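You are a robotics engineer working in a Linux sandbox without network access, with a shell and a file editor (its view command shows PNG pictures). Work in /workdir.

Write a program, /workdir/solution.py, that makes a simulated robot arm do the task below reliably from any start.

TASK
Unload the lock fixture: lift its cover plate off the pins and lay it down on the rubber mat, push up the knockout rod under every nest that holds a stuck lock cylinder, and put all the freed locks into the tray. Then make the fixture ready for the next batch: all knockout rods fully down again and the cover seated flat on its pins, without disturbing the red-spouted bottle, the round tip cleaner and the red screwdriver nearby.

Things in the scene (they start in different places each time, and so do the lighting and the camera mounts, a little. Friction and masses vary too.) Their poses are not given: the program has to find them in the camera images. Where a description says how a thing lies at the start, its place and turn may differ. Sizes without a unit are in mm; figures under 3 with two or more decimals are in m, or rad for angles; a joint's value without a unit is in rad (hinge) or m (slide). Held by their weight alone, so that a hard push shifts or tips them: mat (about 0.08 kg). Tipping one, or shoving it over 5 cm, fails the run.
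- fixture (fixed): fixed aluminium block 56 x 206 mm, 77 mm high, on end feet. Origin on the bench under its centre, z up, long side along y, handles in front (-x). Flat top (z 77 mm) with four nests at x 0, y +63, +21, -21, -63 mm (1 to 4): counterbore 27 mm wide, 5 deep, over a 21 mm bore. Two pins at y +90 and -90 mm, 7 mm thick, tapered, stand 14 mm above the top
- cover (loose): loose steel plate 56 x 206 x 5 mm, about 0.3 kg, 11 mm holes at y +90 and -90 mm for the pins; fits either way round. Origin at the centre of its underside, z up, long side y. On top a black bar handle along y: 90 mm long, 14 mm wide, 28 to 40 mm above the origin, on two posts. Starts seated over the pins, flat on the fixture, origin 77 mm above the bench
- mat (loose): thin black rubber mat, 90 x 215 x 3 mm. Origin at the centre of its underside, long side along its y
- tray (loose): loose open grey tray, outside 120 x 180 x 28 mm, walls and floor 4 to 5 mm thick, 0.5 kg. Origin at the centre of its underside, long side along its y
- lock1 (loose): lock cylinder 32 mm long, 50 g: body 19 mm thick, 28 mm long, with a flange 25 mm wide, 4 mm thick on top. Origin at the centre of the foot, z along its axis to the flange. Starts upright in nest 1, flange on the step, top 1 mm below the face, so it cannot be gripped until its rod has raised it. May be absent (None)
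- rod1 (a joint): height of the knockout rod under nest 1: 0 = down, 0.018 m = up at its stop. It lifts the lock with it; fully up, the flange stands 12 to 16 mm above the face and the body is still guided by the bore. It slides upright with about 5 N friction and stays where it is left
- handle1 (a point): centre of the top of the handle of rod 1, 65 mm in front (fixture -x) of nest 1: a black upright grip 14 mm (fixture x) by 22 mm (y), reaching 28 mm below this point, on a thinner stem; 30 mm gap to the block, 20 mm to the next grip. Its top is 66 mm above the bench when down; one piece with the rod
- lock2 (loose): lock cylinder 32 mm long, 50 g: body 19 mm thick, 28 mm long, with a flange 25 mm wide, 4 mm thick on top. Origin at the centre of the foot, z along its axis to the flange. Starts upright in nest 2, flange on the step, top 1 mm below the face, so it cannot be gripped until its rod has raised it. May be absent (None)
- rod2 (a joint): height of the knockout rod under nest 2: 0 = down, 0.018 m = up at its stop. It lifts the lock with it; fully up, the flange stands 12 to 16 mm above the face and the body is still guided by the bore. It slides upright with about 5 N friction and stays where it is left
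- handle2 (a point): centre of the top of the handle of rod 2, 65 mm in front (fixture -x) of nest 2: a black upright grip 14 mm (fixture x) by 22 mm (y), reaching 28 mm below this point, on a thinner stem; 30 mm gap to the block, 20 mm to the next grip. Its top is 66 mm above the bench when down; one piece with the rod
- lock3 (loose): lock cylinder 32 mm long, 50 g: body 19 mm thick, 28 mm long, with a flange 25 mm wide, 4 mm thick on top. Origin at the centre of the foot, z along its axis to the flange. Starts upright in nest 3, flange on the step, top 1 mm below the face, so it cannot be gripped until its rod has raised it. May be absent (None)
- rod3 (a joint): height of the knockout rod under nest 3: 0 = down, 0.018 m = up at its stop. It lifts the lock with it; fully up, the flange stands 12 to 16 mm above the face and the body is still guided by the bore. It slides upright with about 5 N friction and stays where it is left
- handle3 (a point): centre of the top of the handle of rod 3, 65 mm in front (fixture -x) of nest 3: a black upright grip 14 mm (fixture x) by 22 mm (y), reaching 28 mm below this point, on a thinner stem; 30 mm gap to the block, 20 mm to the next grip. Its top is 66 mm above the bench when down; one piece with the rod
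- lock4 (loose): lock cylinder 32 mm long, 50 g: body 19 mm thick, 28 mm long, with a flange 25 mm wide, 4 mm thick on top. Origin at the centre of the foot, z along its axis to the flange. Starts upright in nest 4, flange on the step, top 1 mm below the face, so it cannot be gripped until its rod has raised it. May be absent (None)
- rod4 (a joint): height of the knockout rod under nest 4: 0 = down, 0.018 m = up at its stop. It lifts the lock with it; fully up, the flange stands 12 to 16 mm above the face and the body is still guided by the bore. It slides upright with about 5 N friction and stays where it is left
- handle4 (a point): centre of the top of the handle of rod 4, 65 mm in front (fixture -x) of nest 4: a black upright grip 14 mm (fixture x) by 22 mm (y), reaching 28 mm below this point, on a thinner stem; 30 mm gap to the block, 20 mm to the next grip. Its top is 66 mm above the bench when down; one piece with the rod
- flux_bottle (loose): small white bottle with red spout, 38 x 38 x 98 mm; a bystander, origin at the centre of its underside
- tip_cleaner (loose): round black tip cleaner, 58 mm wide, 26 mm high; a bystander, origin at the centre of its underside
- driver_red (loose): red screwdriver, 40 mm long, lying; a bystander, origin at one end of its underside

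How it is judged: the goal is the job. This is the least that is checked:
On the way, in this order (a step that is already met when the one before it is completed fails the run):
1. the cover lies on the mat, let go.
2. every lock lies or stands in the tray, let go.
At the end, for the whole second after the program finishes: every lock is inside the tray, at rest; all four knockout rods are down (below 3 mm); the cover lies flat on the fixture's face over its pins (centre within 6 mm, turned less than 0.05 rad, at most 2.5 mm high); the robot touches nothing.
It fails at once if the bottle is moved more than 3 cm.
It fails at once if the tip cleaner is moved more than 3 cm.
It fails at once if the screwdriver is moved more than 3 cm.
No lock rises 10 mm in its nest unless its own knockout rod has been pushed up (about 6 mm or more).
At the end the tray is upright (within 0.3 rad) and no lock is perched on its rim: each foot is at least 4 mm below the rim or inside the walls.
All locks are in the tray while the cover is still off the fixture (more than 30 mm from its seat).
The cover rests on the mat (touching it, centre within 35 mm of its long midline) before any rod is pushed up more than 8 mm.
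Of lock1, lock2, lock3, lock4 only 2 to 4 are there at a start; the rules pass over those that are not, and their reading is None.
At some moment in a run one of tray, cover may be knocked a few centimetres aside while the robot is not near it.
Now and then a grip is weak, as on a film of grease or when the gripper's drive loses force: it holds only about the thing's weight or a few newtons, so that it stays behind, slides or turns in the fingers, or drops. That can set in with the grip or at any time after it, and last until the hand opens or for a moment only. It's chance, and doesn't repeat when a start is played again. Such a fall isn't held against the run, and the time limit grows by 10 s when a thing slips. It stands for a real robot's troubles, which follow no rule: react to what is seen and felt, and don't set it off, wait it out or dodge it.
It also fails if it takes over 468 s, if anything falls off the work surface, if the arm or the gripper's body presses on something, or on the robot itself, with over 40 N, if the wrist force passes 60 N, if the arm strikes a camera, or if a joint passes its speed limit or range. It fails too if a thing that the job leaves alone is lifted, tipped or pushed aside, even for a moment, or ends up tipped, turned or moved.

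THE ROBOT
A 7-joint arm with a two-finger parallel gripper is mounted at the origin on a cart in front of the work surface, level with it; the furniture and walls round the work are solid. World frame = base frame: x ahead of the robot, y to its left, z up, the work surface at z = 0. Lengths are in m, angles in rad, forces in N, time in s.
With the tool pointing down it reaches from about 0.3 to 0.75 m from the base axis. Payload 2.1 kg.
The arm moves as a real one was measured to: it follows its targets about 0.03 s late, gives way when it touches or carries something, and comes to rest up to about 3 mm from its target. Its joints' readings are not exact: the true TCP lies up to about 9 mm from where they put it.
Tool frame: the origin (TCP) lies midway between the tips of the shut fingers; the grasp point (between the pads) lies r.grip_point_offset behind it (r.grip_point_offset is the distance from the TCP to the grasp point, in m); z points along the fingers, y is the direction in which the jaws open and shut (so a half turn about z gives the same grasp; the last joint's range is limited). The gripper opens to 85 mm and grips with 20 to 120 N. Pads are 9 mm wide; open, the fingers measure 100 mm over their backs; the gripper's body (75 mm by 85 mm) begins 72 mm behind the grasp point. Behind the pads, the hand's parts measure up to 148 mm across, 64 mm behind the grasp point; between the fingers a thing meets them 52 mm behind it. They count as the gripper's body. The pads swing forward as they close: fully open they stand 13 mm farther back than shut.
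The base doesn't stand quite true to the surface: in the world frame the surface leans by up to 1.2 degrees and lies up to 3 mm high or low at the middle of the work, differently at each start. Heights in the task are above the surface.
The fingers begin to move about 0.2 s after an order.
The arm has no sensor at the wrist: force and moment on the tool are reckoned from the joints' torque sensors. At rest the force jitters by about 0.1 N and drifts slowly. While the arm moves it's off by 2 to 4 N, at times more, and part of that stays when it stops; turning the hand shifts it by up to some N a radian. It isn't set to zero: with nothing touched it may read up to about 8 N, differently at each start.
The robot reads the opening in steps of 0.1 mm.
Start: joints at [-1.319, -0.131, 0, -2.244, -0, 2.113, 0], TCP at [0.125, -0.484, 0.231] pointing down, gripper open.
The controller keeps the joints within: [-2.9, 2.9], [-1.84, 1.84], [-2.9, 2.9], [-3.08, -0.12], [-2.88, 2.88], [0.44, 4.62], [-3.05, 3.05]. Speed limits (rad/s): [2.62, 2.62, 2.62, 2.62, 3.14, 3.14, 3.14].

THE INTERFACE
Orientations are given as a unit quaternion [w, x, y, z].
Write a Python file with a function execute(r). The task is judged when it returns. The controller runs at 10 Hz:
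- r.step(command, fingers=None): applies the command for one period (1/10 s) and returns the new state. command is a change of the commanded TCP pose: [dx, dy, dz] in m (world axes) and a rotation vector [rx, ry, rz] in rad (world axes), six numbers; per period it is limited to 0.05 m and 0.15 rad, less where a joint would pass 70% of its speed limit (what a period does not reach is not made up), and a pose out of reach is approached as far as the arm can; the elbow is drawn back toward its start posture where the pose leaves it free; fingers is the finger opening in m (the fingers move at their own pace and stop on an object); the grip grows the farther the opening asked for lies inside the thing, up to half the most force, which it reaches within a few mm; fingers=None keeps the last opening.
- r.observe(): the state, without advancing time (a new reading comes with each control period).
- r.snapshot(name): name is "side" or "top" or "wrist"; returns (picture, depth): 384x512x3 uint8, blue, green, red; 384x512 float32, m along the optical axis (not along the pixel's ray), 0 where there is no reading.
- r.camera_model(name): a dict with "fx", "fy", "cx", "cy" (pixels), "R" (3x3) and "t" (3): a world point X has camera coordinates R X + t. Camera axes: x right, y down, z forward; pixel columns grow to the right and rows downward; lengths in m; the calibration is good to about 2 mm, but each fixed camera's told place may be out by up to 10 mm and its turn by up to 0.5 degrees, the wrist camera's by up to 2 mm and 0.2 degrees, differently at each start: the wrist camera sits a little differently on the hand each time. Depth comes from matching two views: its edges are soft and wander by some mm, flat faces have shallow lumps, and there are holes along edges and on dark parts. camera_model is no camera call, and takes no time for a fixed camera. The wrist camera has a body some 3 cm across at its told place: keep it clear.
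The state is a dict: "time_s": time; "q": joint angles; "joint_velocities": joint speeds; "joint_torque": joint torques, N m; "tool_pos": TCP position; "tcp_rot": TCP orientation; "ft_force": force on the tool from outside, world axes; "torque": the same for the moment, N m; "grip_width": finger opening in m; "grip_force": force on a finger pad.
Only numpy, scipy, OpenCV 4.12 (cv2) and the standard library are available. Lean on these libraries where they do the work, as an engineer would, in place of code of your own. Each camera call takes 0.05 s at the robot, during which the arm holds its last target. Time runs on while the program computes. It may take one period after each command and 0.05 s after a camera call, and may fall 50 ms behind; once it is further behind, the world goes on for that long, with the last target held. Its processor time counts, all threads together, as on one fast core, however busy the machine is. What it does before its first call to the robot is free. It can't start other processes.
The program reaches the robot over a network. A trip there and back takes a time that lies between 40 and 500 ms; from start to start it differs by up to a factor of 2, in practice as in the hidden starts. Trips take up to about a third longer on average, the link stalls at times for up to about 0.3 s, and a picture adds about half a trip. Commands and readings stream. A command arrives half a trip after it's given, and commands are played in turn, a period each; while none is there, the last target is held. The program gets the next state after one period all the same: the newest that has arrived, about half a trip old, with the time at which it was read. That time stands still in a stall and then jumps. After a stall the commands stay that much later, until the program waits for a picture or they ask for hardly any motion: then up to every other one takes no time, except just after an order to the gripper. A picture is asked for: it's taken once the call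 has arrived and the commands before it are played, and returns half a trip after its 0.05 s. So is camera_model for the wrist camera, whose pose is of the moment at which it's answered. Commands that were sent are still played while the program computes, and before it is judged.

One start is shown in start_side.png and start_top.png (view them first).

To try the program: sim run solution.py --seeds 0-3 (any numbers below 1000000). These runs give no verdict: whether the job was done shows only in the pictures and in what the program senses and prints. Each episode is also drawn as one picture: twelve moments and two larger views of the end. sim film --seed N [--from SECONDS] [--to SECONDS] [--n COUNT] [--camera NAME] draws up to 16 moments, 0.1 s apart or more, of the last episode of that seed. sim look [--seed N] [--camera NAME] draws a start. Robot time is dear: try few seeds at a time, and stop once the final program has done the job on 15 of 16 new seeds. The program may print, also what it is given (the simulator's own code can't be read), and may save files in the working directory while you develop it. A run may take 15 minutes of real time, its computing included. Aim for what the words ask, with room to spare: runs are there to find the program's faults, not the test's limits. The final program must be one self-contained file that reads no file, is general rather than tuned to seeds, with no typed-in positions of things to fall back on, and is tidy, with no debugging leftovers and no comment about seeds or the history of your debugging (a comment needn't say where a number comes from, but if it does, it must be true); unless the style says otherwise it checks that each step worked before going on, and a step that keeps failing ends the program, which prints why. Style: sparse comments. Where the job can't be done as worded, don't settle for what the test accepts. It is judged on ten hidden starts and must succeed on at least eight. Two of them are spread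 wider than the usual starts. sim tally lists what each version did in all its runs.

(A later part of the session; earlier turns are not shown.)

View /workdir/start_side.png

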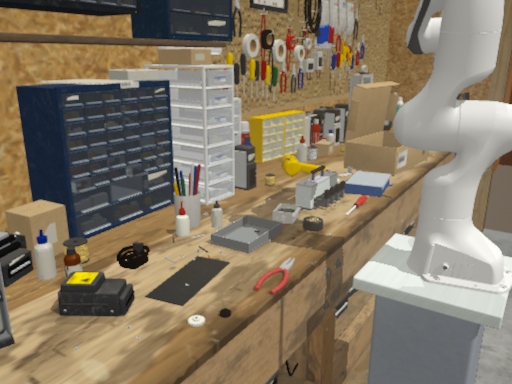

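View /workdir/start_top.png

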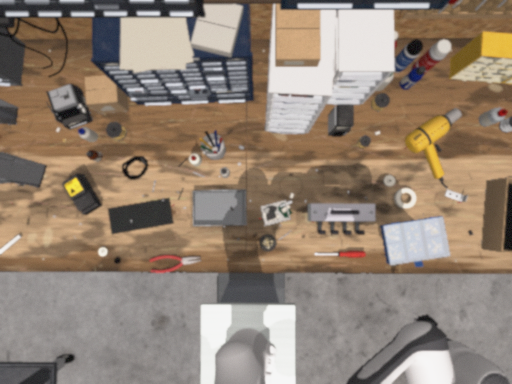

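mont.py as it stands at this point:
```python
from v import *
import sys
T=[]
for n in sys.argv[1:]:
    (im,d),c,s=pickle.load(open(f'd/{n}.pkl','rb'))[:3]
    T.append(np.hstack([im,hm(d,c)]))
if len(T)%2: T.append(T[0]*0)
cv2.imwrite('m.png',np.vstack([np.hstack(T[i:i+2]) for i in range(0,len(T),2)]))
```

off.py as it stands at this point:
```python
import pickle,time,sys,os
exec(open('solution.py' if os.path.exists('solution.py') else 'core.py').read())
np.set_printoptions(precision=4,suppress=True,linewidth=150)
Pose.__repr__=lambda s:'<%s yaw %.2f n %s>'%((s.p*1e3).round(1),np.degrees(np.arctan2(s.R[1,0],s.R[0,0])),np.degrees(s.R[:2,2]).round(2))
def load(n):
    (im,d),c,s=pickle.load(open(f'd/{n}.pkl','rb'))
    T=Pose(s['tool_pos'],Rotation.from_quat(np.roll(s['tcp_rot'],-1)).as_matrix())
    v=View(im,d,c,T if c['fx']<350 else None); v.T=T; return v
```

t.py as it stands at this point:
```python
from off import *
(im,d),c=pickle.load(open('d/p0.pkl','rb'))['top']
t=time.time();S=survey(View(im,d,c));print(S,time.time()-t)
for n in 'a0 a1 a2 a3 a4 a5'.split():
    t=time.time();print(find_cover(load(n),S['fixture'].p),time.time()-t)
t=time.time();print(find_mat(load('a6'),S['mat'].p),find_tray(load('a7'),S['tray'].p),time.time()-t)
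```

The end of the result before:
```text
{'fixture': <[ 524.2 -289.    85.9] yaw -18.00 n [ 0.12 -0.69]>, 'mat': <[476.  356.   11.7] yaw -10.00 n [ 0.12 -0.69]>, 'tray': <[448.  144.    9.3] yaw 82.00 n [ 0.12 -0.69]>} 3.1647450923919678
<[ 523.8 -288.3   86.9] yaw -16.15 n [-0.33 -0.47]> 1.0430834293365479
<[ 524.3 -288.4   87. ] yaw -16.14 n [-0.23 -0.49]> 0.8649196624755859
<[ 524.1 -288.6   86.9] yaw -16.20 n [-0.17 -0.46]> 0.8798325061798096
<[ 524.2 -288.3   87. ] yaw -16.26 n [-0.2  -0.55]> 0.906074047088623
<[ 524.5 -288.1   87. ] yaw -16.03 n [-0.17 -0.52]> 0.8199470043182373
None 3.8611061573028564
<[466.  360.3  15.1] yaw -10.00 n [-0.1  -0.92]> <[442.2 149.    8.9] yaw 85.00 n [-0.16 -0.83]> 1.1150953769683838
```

```bash
cd /workdir; cat core.py dbg.py > probe.py; cat >> probe.py <<'E'
def execute(r):
    a=Arm(r); S=survey(a.look('top')); print(S)
    def rep(t): a.settle(); print(t,a.state['time_s'],a.tool,a.force.round(1),a.width,a.state['grip_force'])
    F=S['fixture']
    a.move(hand_on(F.moved(y=.03,z=.09)))
    C=find_cover(a.look(),F.p); print(C)
    a.align(hand_on(C.moved(z=.06)),fingers=.04); rep('hover')
    a.move(hand_on(C.moved(z=.009)),.08); rep('down'); a.fingers(0); rep('grip')
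    a.move(hand_on(C.moved(z=.05)),.08); rep('lift'); a.look()
    M=S['mat']
    a.move(hand_on(M.moved(z=.13))); rep('over'); a.look()
    a.move(hand_on(M.moved(z=.03))); 
    for k in range(10):
        a.move(a.target.shifted(-a.bias-.003*UP)); rep('dn')
        if a.tool.p[2]-a.target.p[2]>.003: break
    a.fingers(.04); a.move(hand_on(M.moved(z=.16)),fingers=.085); print(find_cover(a.look(),M.p))
    F=C.moved(z=-.005)
    a.move(hand_on(F.moved(y=-.06,z=.09))); v=a.look(); F=fit_plate(v,F); print(F)
    a.move(hand_on(F.moved(x=-.03,y=-.06,z=.07))); v=a.look(); print(fit_plate(v,F))
    for y in NEST_Y:
        q=F.local(v.cloud); m=np.hypot(q[:,0],q[:,1]-y)<.007; h=np.median(q[m,2]); print(y,h)
        if h>-.005: Y=y
    H=F.moved(HANDLE_X,Y,HANDLE_Z)
    a.align(hand_on(H.moved(z=.03)),fingers=.032); rep('h')
    a.move(hand_on(H.moved(z=-.016)),.08); rep('h'); a.fingers(0); rep('g')
    for k in range(9):
        a.move(hand_on(H.moved(z=-.016+.003*(k+1)))); rep('up')
    a.fingers(.032); a.move(hand_on(H.moved(z=.06)))
    a.move(hand_on(F.moved(x=-.03,y=-.06,z=.07)),fingers=.085); v=a.look(); print(fit_plate(v,F))
    L=F.moved(0,Y,0)
    a.align(hand_on(L.moved(z=.03)),fingers=.042); a.look()
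    a.move(hand_on(L.moved(z=.003)),.05); rep('l'); a.fingers(0); rep('g')
    a.move(hand_on(L.moved(z=.06)),.05); rep('l'); a.look()
    T=S['tray']; F2=Pose(T.p,F.R)
    a.move(hand_on(F2.moved(y=-.08,z=.15))); print(find_tray(a.look(),T.p))
    a.move(hand_on(Pose([.4,-.22,.15],F.R))); a.fingers(.085); a.look(); a.look('top')
    a.move(hand_on(Pose([.4,-.28,.15],F.R)));a.look()
    a.move(hand_on(Pose([.125,-.48,.23],F.R)));a.look('top');a.look('side')
E
sim run probe.py --seeds 1
```

```text
seed 1: stopped at 6.69 s: the program stopped with an error, or used up its computing time (6.69 s, 1.98 s of it while the program computed)
  peaks (forces smoothed over 0.04 s; joint_speed as a share of its limit): {'wrist_N': 1.17, 'joint_speed': 0.23}
  printed:
    Traceback (most recent call last):
      File "/workdir/probe.py", line 476, in execute
        a.align(hand_on(C.moved(z=.06)),fingers=.04); rep('hover')
                        ^^^^^^^
    AttributeError: 'NoneType' object has no attribute 'moved'
    TAG a458
      [look 0 top t=0.7]
    {'fixture': <[ 537.5 -208.4   78.6] yaw 6.00 n [ 1.06 -0.31]>, 'mat': <[440.  132.    0.2] yaw 6.00 n [ 1.06 -0.31]>, 'tray': <[424.  372.    1.8] yaw -74.00 n [ 1.06 -0.31]>}
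      [look 1 wrist t=6.5]
    None
seed 1 drawn, picture: /workdir/pics/film_3_1.png
1 run
```

```bash
cd /workdir; python3 mont.py a458_00 a458_01; cat > t.py <<'E'
from off import *
v=load('a458_01');near=np.array([.5375,-.208,.0786])
metal = v.valid & (v.hsv[..., 1] < GREY) & (v.hsv[..., 2] > 55)
p=v.points[metal]
for pl in flat_faces(p[np.linalg.norm(p-near,axis=1)<.16],5):
    s,pose=match_plate(v,pl,(.2,.2));q=pose.local(v.cloud)
    print(pl,s,pose,(inside(q, (0.008, 0.045)) & (abs(q[:, 2] - BAR_TOP) < 0.004)).sum(),fit_plate(v,pose))
E
python3 t.py
```

View /workdir/m.png

```text
<[ 547.8 -204.5   86.9] yaw -0.00 n [0.64 0.25]> 0.702202320098877 <[ 548.8 -221.    87. ] yaw 7.00 n [0.64 0.25]> 1098 None
<[ 474.  -118.4   30.3] yaw 0.38 n [ 4.95 -8.41]> 0.3578615188598633 <[ 628.5 -208.7    3.3] yaw -65.06 n [ 4.95 -8.41]> 0 None
<[ 519.1 -177.3   67.4] yaw -10.12 n [-50.42  -7.86]> 0.2428486943244934 <[ 501.6 -300.8   -3.8] yaw 0.36 n [-50.42  -7.86]> 200 None
<[ 475.6 -151.8   12.1] yaw -0.01 n [0.29 4.1 ]> 0.6580229997634888 <[608.6 -44.6   3.7] yaw -87.98 n [0.29 4.1 ]> 0 None
<[ 523.1 -198.8   86.8] yaw -7.08 n [-48.22  -6.91]> 0.1178312823176384 <[444.4 -64.   -8.1] yaw 9.75 n [-48.22  -6.91]> 405 None
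```

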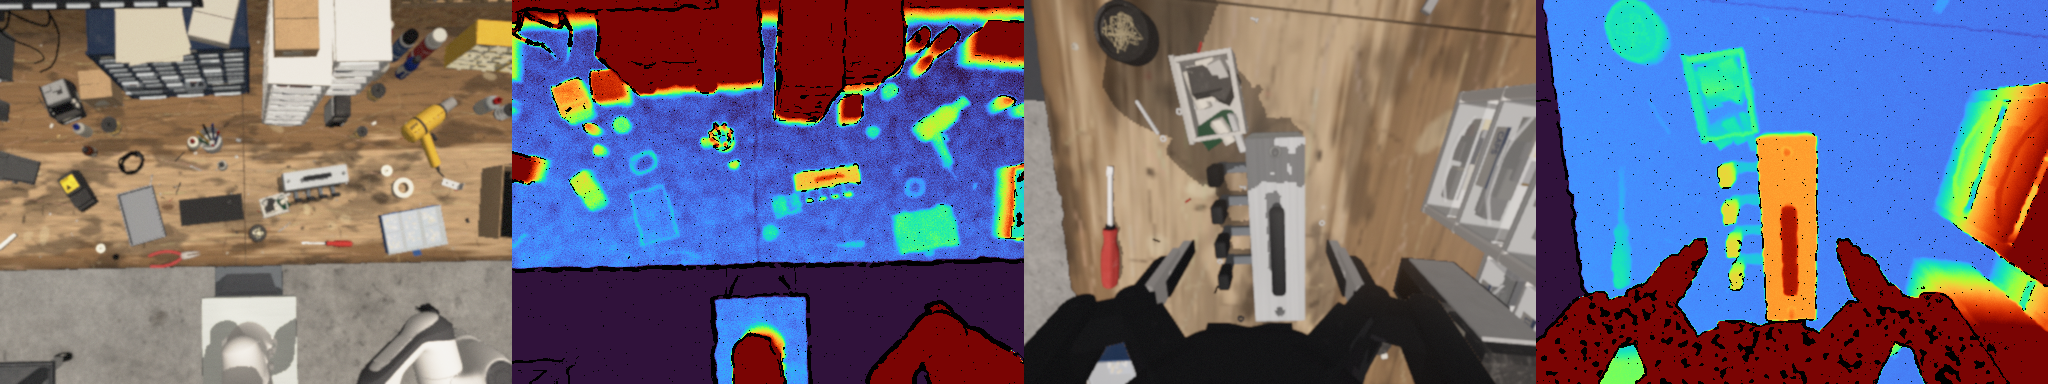

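```bash
cd /workdir; sed -i 's/F.moved(y=.03,z=.09)/F.moved(y=-.04,z=.09)/' probe.py; sim run probe.py --seeds 1
```

```text
seed 1: ran (75.28 s, 4.67 s of it while the program computed)
  peaks (forces smoothed over 0.04 s; joint_speed as a share of its limit): {'wrist_N': 18.69, 'joint_speed': 0.24}
  printed:
    TAG a458
      [look 0 top t=0.7]
    {'fixture': <[ 537.5 -208.4   78.6] yaw 6.00 n [ 1.06 -0.31]>, 'mat': <[440.  132.    0.2] yaw 6.00 n [ 1.06 -0.31]>, 'tray': <[424.  372.    1.8] yaw -74.00 n [ 1.06 -0.31]>}
      [look 1 wrist t=5.5]
    <[ 550.  -222.5   87.1] yaw 7.84 n [0.68 0.25]>
    hover 8.5833 <[ 551.1 -222.   147. ] yaw -82.18 n [-0.74 -0.44]> [ 0.2 -2.5  0.1] 0.039984 0.0
    down 10.1917 <[ 550.3 -222.    96.8] yaw -82.17 n [-0.76 -0.42]> [-0.7 -1.9 -0.3] 0.039984 0.0
    grip 11.8 <[ 550.7 -222.    96.9] yaw -82.17 n [-0.7  -0.43]> [-0.4 -2.3  0.9] 0.011305 60.94801937928423
    lift 13.2583 <[ 550.7 -221.9  135.7] yaw -82.18 n [-0.67 -0.47]> [-0.2 -2.1 -3.8] 0.011305 60.39944318938069
      [look 2 wrist t=14.4]
    over 16.925 <[442.7 131.1 129.3] yaw -84.02 n [-1.22  0.16]> [-0.9 -2.2 -3.8] 0.011305 60.397033577319235
      [look 3 wrist t=18.1]
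    dn 19.6 <[440.1 132.   27.2] yaw -83.88 n [-1.2   0.21]> [ 0.2 -3.  -3.6] 0.011305 60.402951881987974
    dn 20.325 <[440.2 131.7  23.6] yaw -83.86 n [-1.17  0.13]> [-0.3 -2.8 -3.8] 0.011305 60.412775720469654
    dn 21.075 <[440.1 131.6  23. ] yaw -83.91 n [-1.16  0.05]> [-3.4 -4.   4.1] 0.011305 61.39731832081452
    dn 21.7917 <[440.  131.6  22.9] yaw -83.97 n [-1.15 -0.01]> [-5.2 -4.3 11.4] 0.011305 62.22141408754396
      [look 4 wrist t=24.9]
    None
      [look 5 wrist t=30.9]
    <[ 549.8 -222.    81.6] yaw 7.81 n [0.52 0.07]>
      [look 6 wrist t=32.6]
    <[ 549.9 -221.9   81.7] yaw 7.87 n [0.41 0.13]>
    0.063 -0.0008089494617597637
    0.021 -0.0006467743471269599
    -0.021 -0.0003851331325620955
    -0.063 -0.0005153204174195069
    h 34.9667 <[ 494.  -293.7  101. ] yaw -82.08 n [-0.44 -0.06]> [-0.6 -2.7 -0.5] 0.032011000000000005 0.0
    h 36.5083 <[ 493.1 -293.6   55.7] yaw -82.09 n [-0.52 -0.03]> [-0.9 -1.9  0.2] 0.032011000000000005 0.0
    g 38.0417 <[ 495.3 -293.3   55.9] yaw -82.08 n [-0.23 -0.13]> [ 1.6 -1.5  0.6] 0.01071 62.21462095098104
    up 38.775 <[ 495.4 -293.4   56.1] yaw -82.08 n [-0.22 -0.14]> [ 3.4 -1.9 -5.3] 0.01071 61.58047664521291
    up 39.5083 <[ 495.5 -293.4   58.5] yaw -82.08 n [-0.19 -0.15]> [ 3.3 -2.4 -6.5] 0.01071 61.454103288142505
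    up 40.3167 <[ 495.5 -293.4   61.6] yaw -82.08 n [-0.16 -0.16]> [ 3.3 -2.4 -6.1] 0.01071 61.51904329394711
    up 41.05 <[ 495.5 -293.4   64.5] yaw -82.08 n [-0.17 -0.16]> [ 3.8 -2.2 -6.5] 0.01071 61.49884643897167
    up 41.775 <[ 495.5 -293.3   67.5] yaw -82.07 n [-0.17 -0.16]> [ 3.7 -2.1 -6.5] 0.01071 61.5067883950087
    up 42.5083 <[ 495.6 -293.3   70.5] yaw -82.07 n [-0.17 -0.15]> [ 3.7 -2.  -6.2] 0.01071 61.51233947613946
    up 43.2417 <[ 495.6 -293.3   73.5] yaw -82.07 n [-0.17 -0.15]> [ 3.4 -2.1 -6.4] 0.01071 61.50189770165525
    up 43.9583 <[ 495.6 -293.3   74.4] yaw -82.07 n [-0.18 -0.14]> [  5.4  -3.4 -12.4] 0.01071 60.84478440234648
    up 44.6833 <[ 495.7 -293.3   74.8] yaw -82.08 n [-0.17 -0.13]> [  5.5  -3.5 -16.1] 0.01071 59.92696350032645
      [look 7 wrist t=47.9]
    <[ 549.8 -222.3   81.8] yaw 7.88 n [0.48 0.25]>
      [look 8 wrist t=51.5]
    l 52.9583 <[ 558.2 -284.7   84.6] yaw -82.06 n [-0.51 -0.02]> [-0.  -2.4  0.4] 0.042007 0.0
    g 54.4833 <[ 558.8 -284.9   85. ] yaw -82.05 n [-0.43 -0.1 ]> [-0.1 -2.2  0.8] 0.020468 58.75238925218582
    l 56.8333 <[ 559.1 -285.3  140.3] yaw -82.06 n [-0.39 -0.23]> [ 0.4 -1.7 -1.4] 0.020468 58.797208070755005
      [look 9 wrist t=57.9]
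      [look 10 wrist t=62.2]
    <[429.7 365.    5.9] yaw -82.00 n [ 0.7  -0.07]>
      [look 11 wrist t=67.7]
      [look 12 top t=68.5]
      [look 13 wrist t=70.3]
      [look 14 top t=73.0]
      [look 15 side t=73.8]
seed 1 drawn, picture: /workdir/pics/film_4_1.png
1 run
```

```bash
cd /workdir; python3 mont.py a458_{02,03,04,06,07,09,10,11,13,14}
```

View /workdir/m.png

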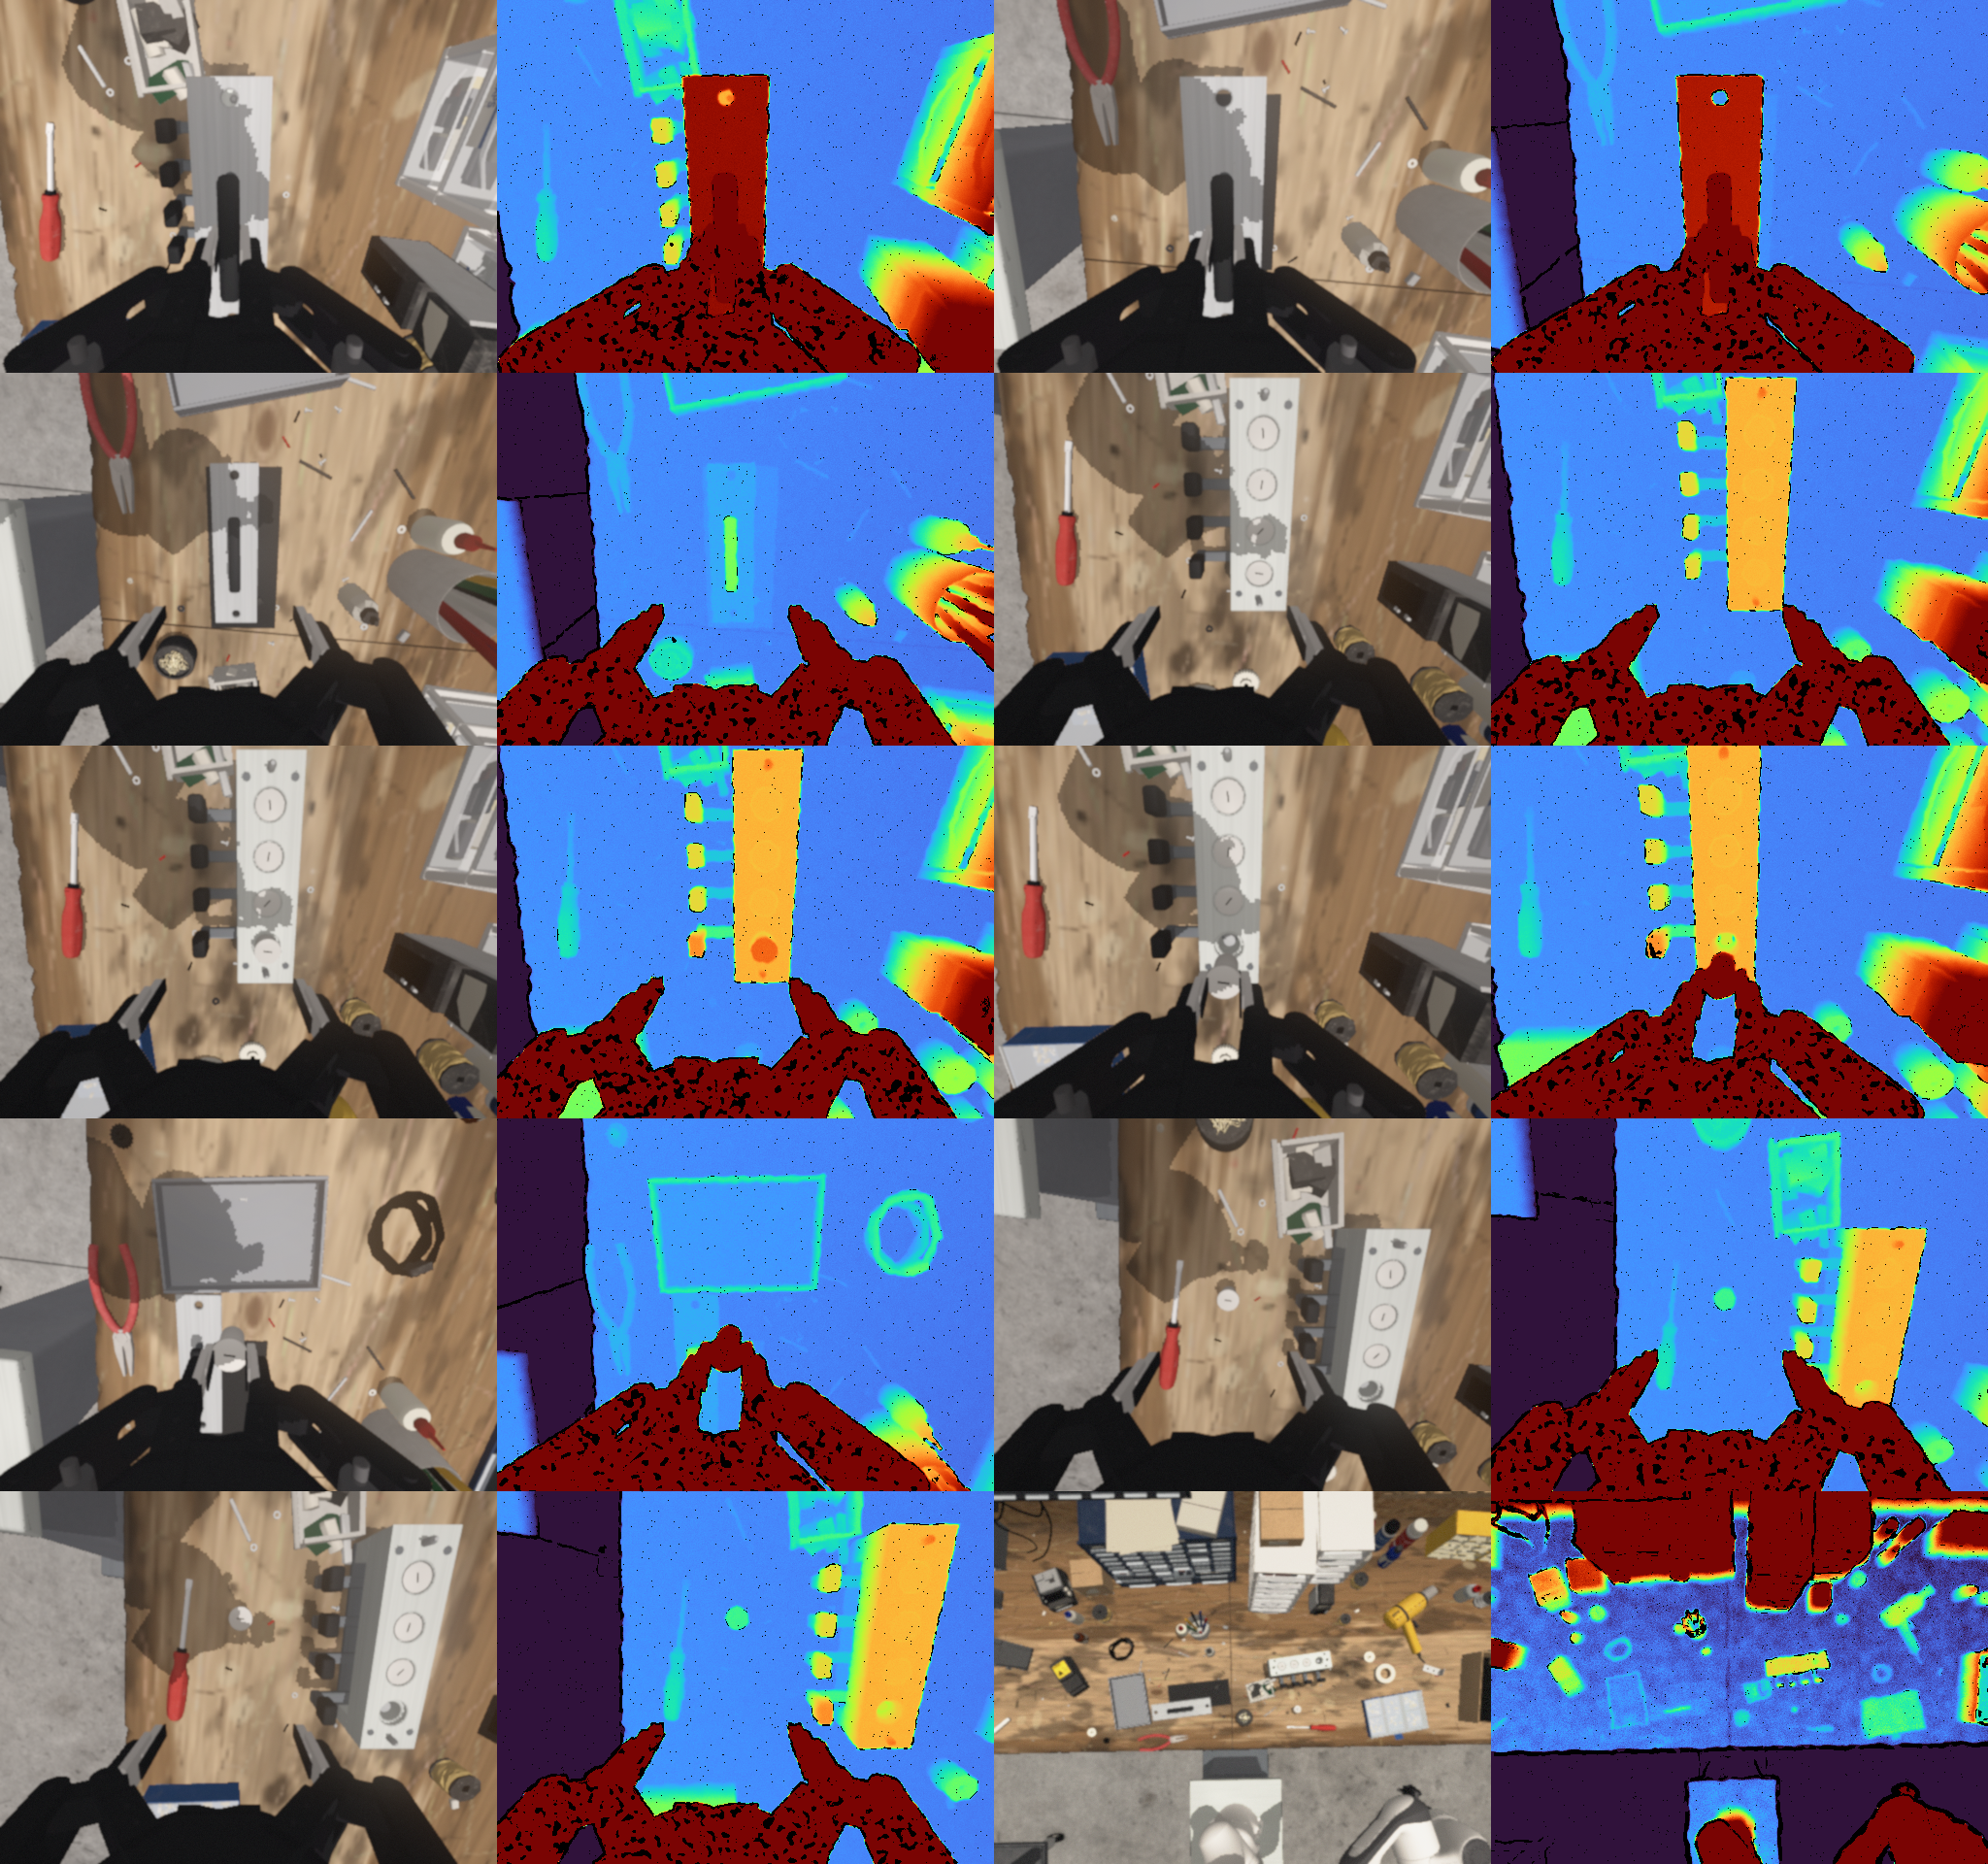

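```bash
cd /workdir; cat > t.py <<'E'
from off import *
v=load('a458_04');near=np.array([.44,.132,.01])
metal = v.valid & (v.hsv[..., 1] < GREY) & (v.hsv[..., 2] > 55)
p=v.points[metal]
for pl in flat_faces(p[np.linalg.norm(p-near,axis=1)<.16],5):
    s,pose=match_plate(v,pl,(.2,.2));q=pose.local(v.cloud)
    print(pl,s,pose,(inside(q, (0.008, 0.045)) & (abs(q[:, 2] - BAR_TOP) < 0.004)).sum(),fit_plate(v,pose))
z=lambda n,a,b,c,d,k:cv2.resize(load(n).image[a:b,c:d],None,fx=k,fy=k,interpolation=cv2.INTER_CUBIC)
cv2.imwrite('m.png',np.vstack([np.hstack([z('a458_14',160,280,110,350,4),z('a458_00',160,280,110,350,4)]),np.hstack([z('a458_09',170,290,160,320,4),z('a458_07',130,250,180,340,4),z('a458_04',80,200,160,320,4)])]))
E
python3 t.py
```

View /workdir/m.png

```bash
cd /workdir; sim film --seed 1 --from 22 --to 62 --n 16 --camera top
```

```text
<[430.3 143.3  13.4] yaw -0.00 n [ 0.74 -0.03]> 0.7555294632911682 <[437.  129.7  13.3] yaw 6.00 n [ 0.74 -0.03]> 774 <[437.9 130.4  13.4] yaw 6.14 n [ 0.64 -0.02]>
<[465.1 136.2   8.1] yaw -0.00 n [ 0.68 -0.04]> 0.4815753102302551 <[490.3 122.4   7.8] yaw 3.00 n [ 0.68 -0.04]> 0 None
<[449.1 131.5  47.7] yaw -0.00 n [ 1.59 -0.01]> 5.921189773481597e-17 <[ 377.7 -108.    49.6] yaw 78.00 n [ 1.59 -0.01]> 0 None
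<[449.1  66.2  40.3] yaw -0.06 n [-6.42 -0.97]> 0.09508778154850006 <[400.8 -99.7  32. ] yaw 25.10 n [-6.42 -0.97]> 0 None
<[487.5 120.8  24.5] yaw -0.11 n [-6.93 -1.7 ]> 0.5823746919631958 <[342.3 100.6   6.2] yaw 11.98 n [-6.93 -1.7 ]> 0 <[345.1 101.5   6.4] yaw 15.25 n [ 0.71 -0.01]>
```

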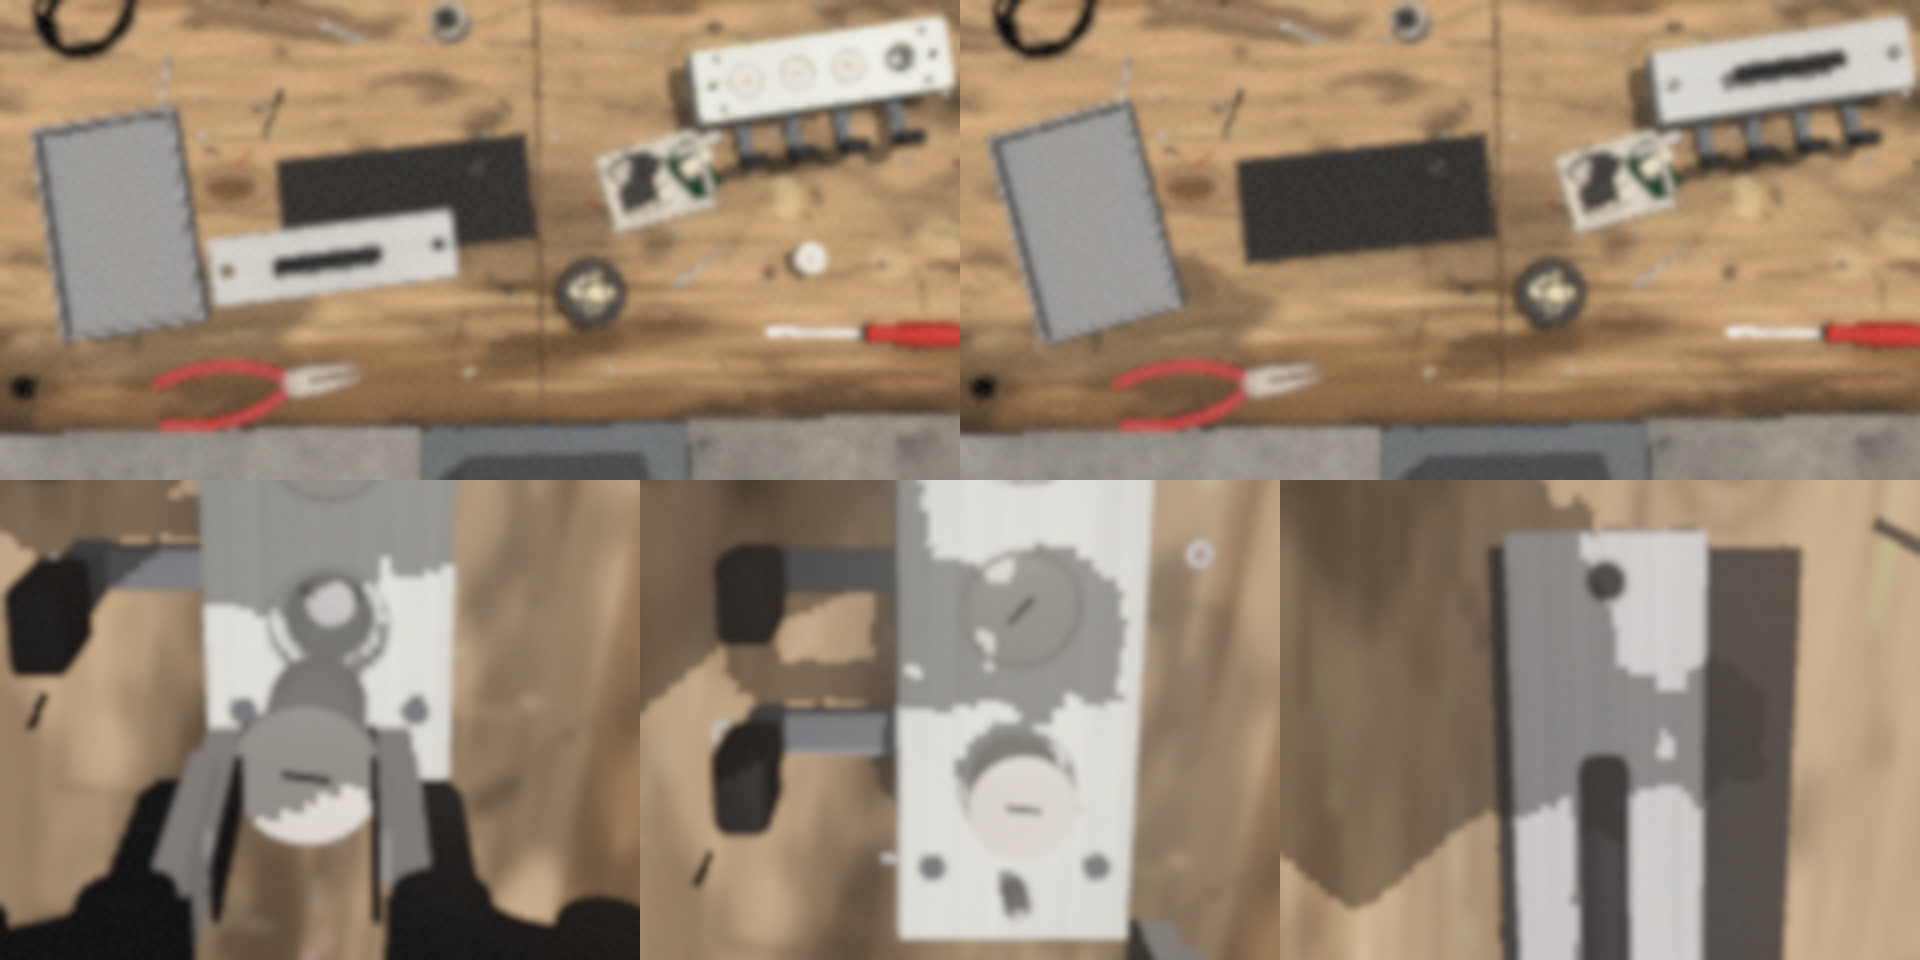

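```text
picture: /workdir/pics/part_0_1.png
```

View /workdir/pics/part_0_1.png

```bash
cd /workdir; sed -i 's/.44,.132,.01/.44,.132,.0002/' t.py; python3 t.py
```

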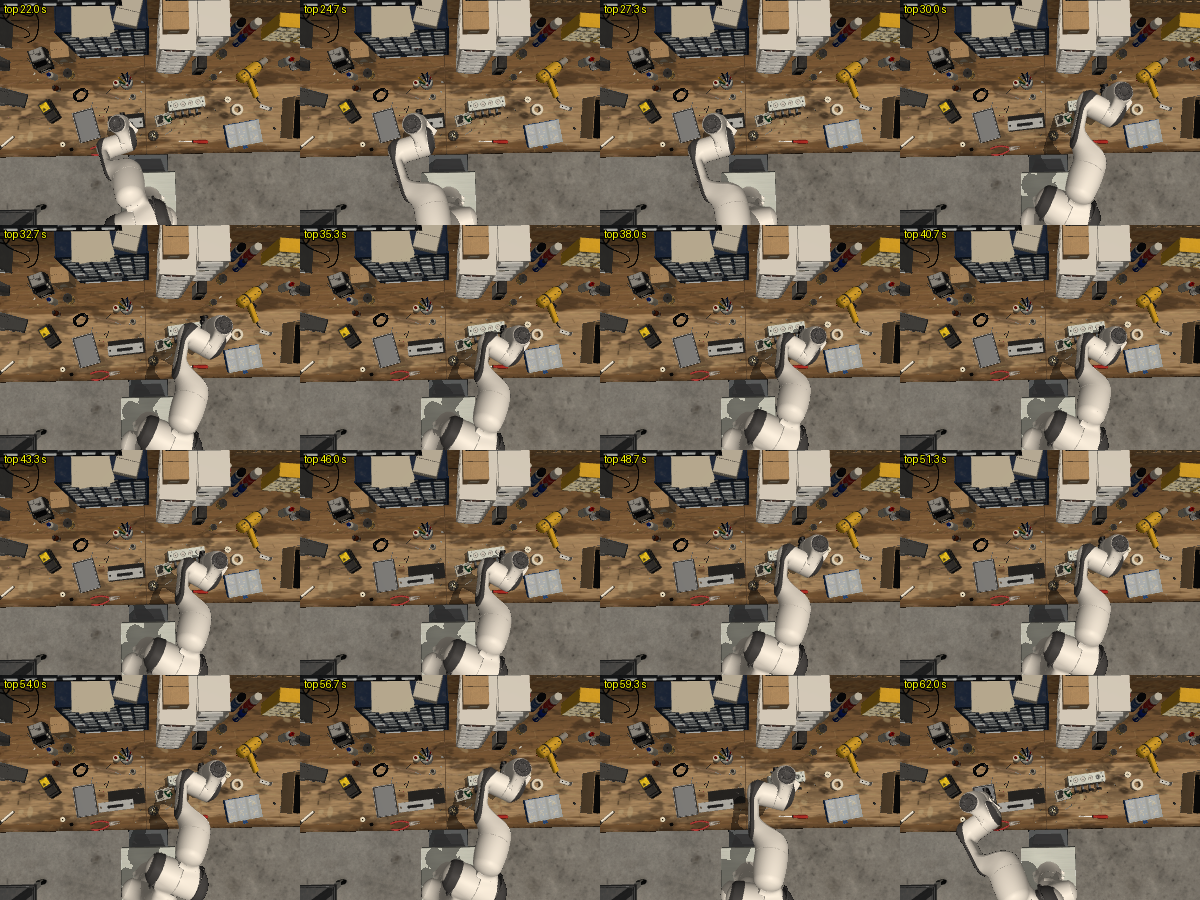

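```text
<[450.9 139.8  10.9] yaw -0.01 n [5.21 0.31]> 0.6439616680145264 <[524.  182.8   4. ] yaw 6.01 n [5.21 0.31]> 0 None
<[440.9 124.5  12.1] yaw -0.03 n [-4.56 -0.79]> 0.7042308449745178 <[361.5 139.8   6. ] yaw 6.99 n [-4.56 -0.79]> 0 <[364.1 144.8   6.2] yaw 7.40 n [ 0.63 -0.02]>
<[396.7 144.9  37.9] yaw -0.17 n [-14.17  -1.15]> 0.35601478815078735 <[280.4 135.7   8.1] yaw -2.23 n [-14.17  -1.15]> 0 None
<[454.9 157.9   7.7] yaw 0.00 n [ 0.37 -0.15]> 0.5805441737174988 <[289.9 102.9   8.7] yaw 1.00 n [ 0.37 -0.15]> 0 None
<[435.8 124.1  31.1] yaw -7.18 n [-48.16  -6.13]> 0.22765830159187317 <[407.7 183.2  -1.5] yaw 20.66 n [-48.16  -6.13]> 75 None
```

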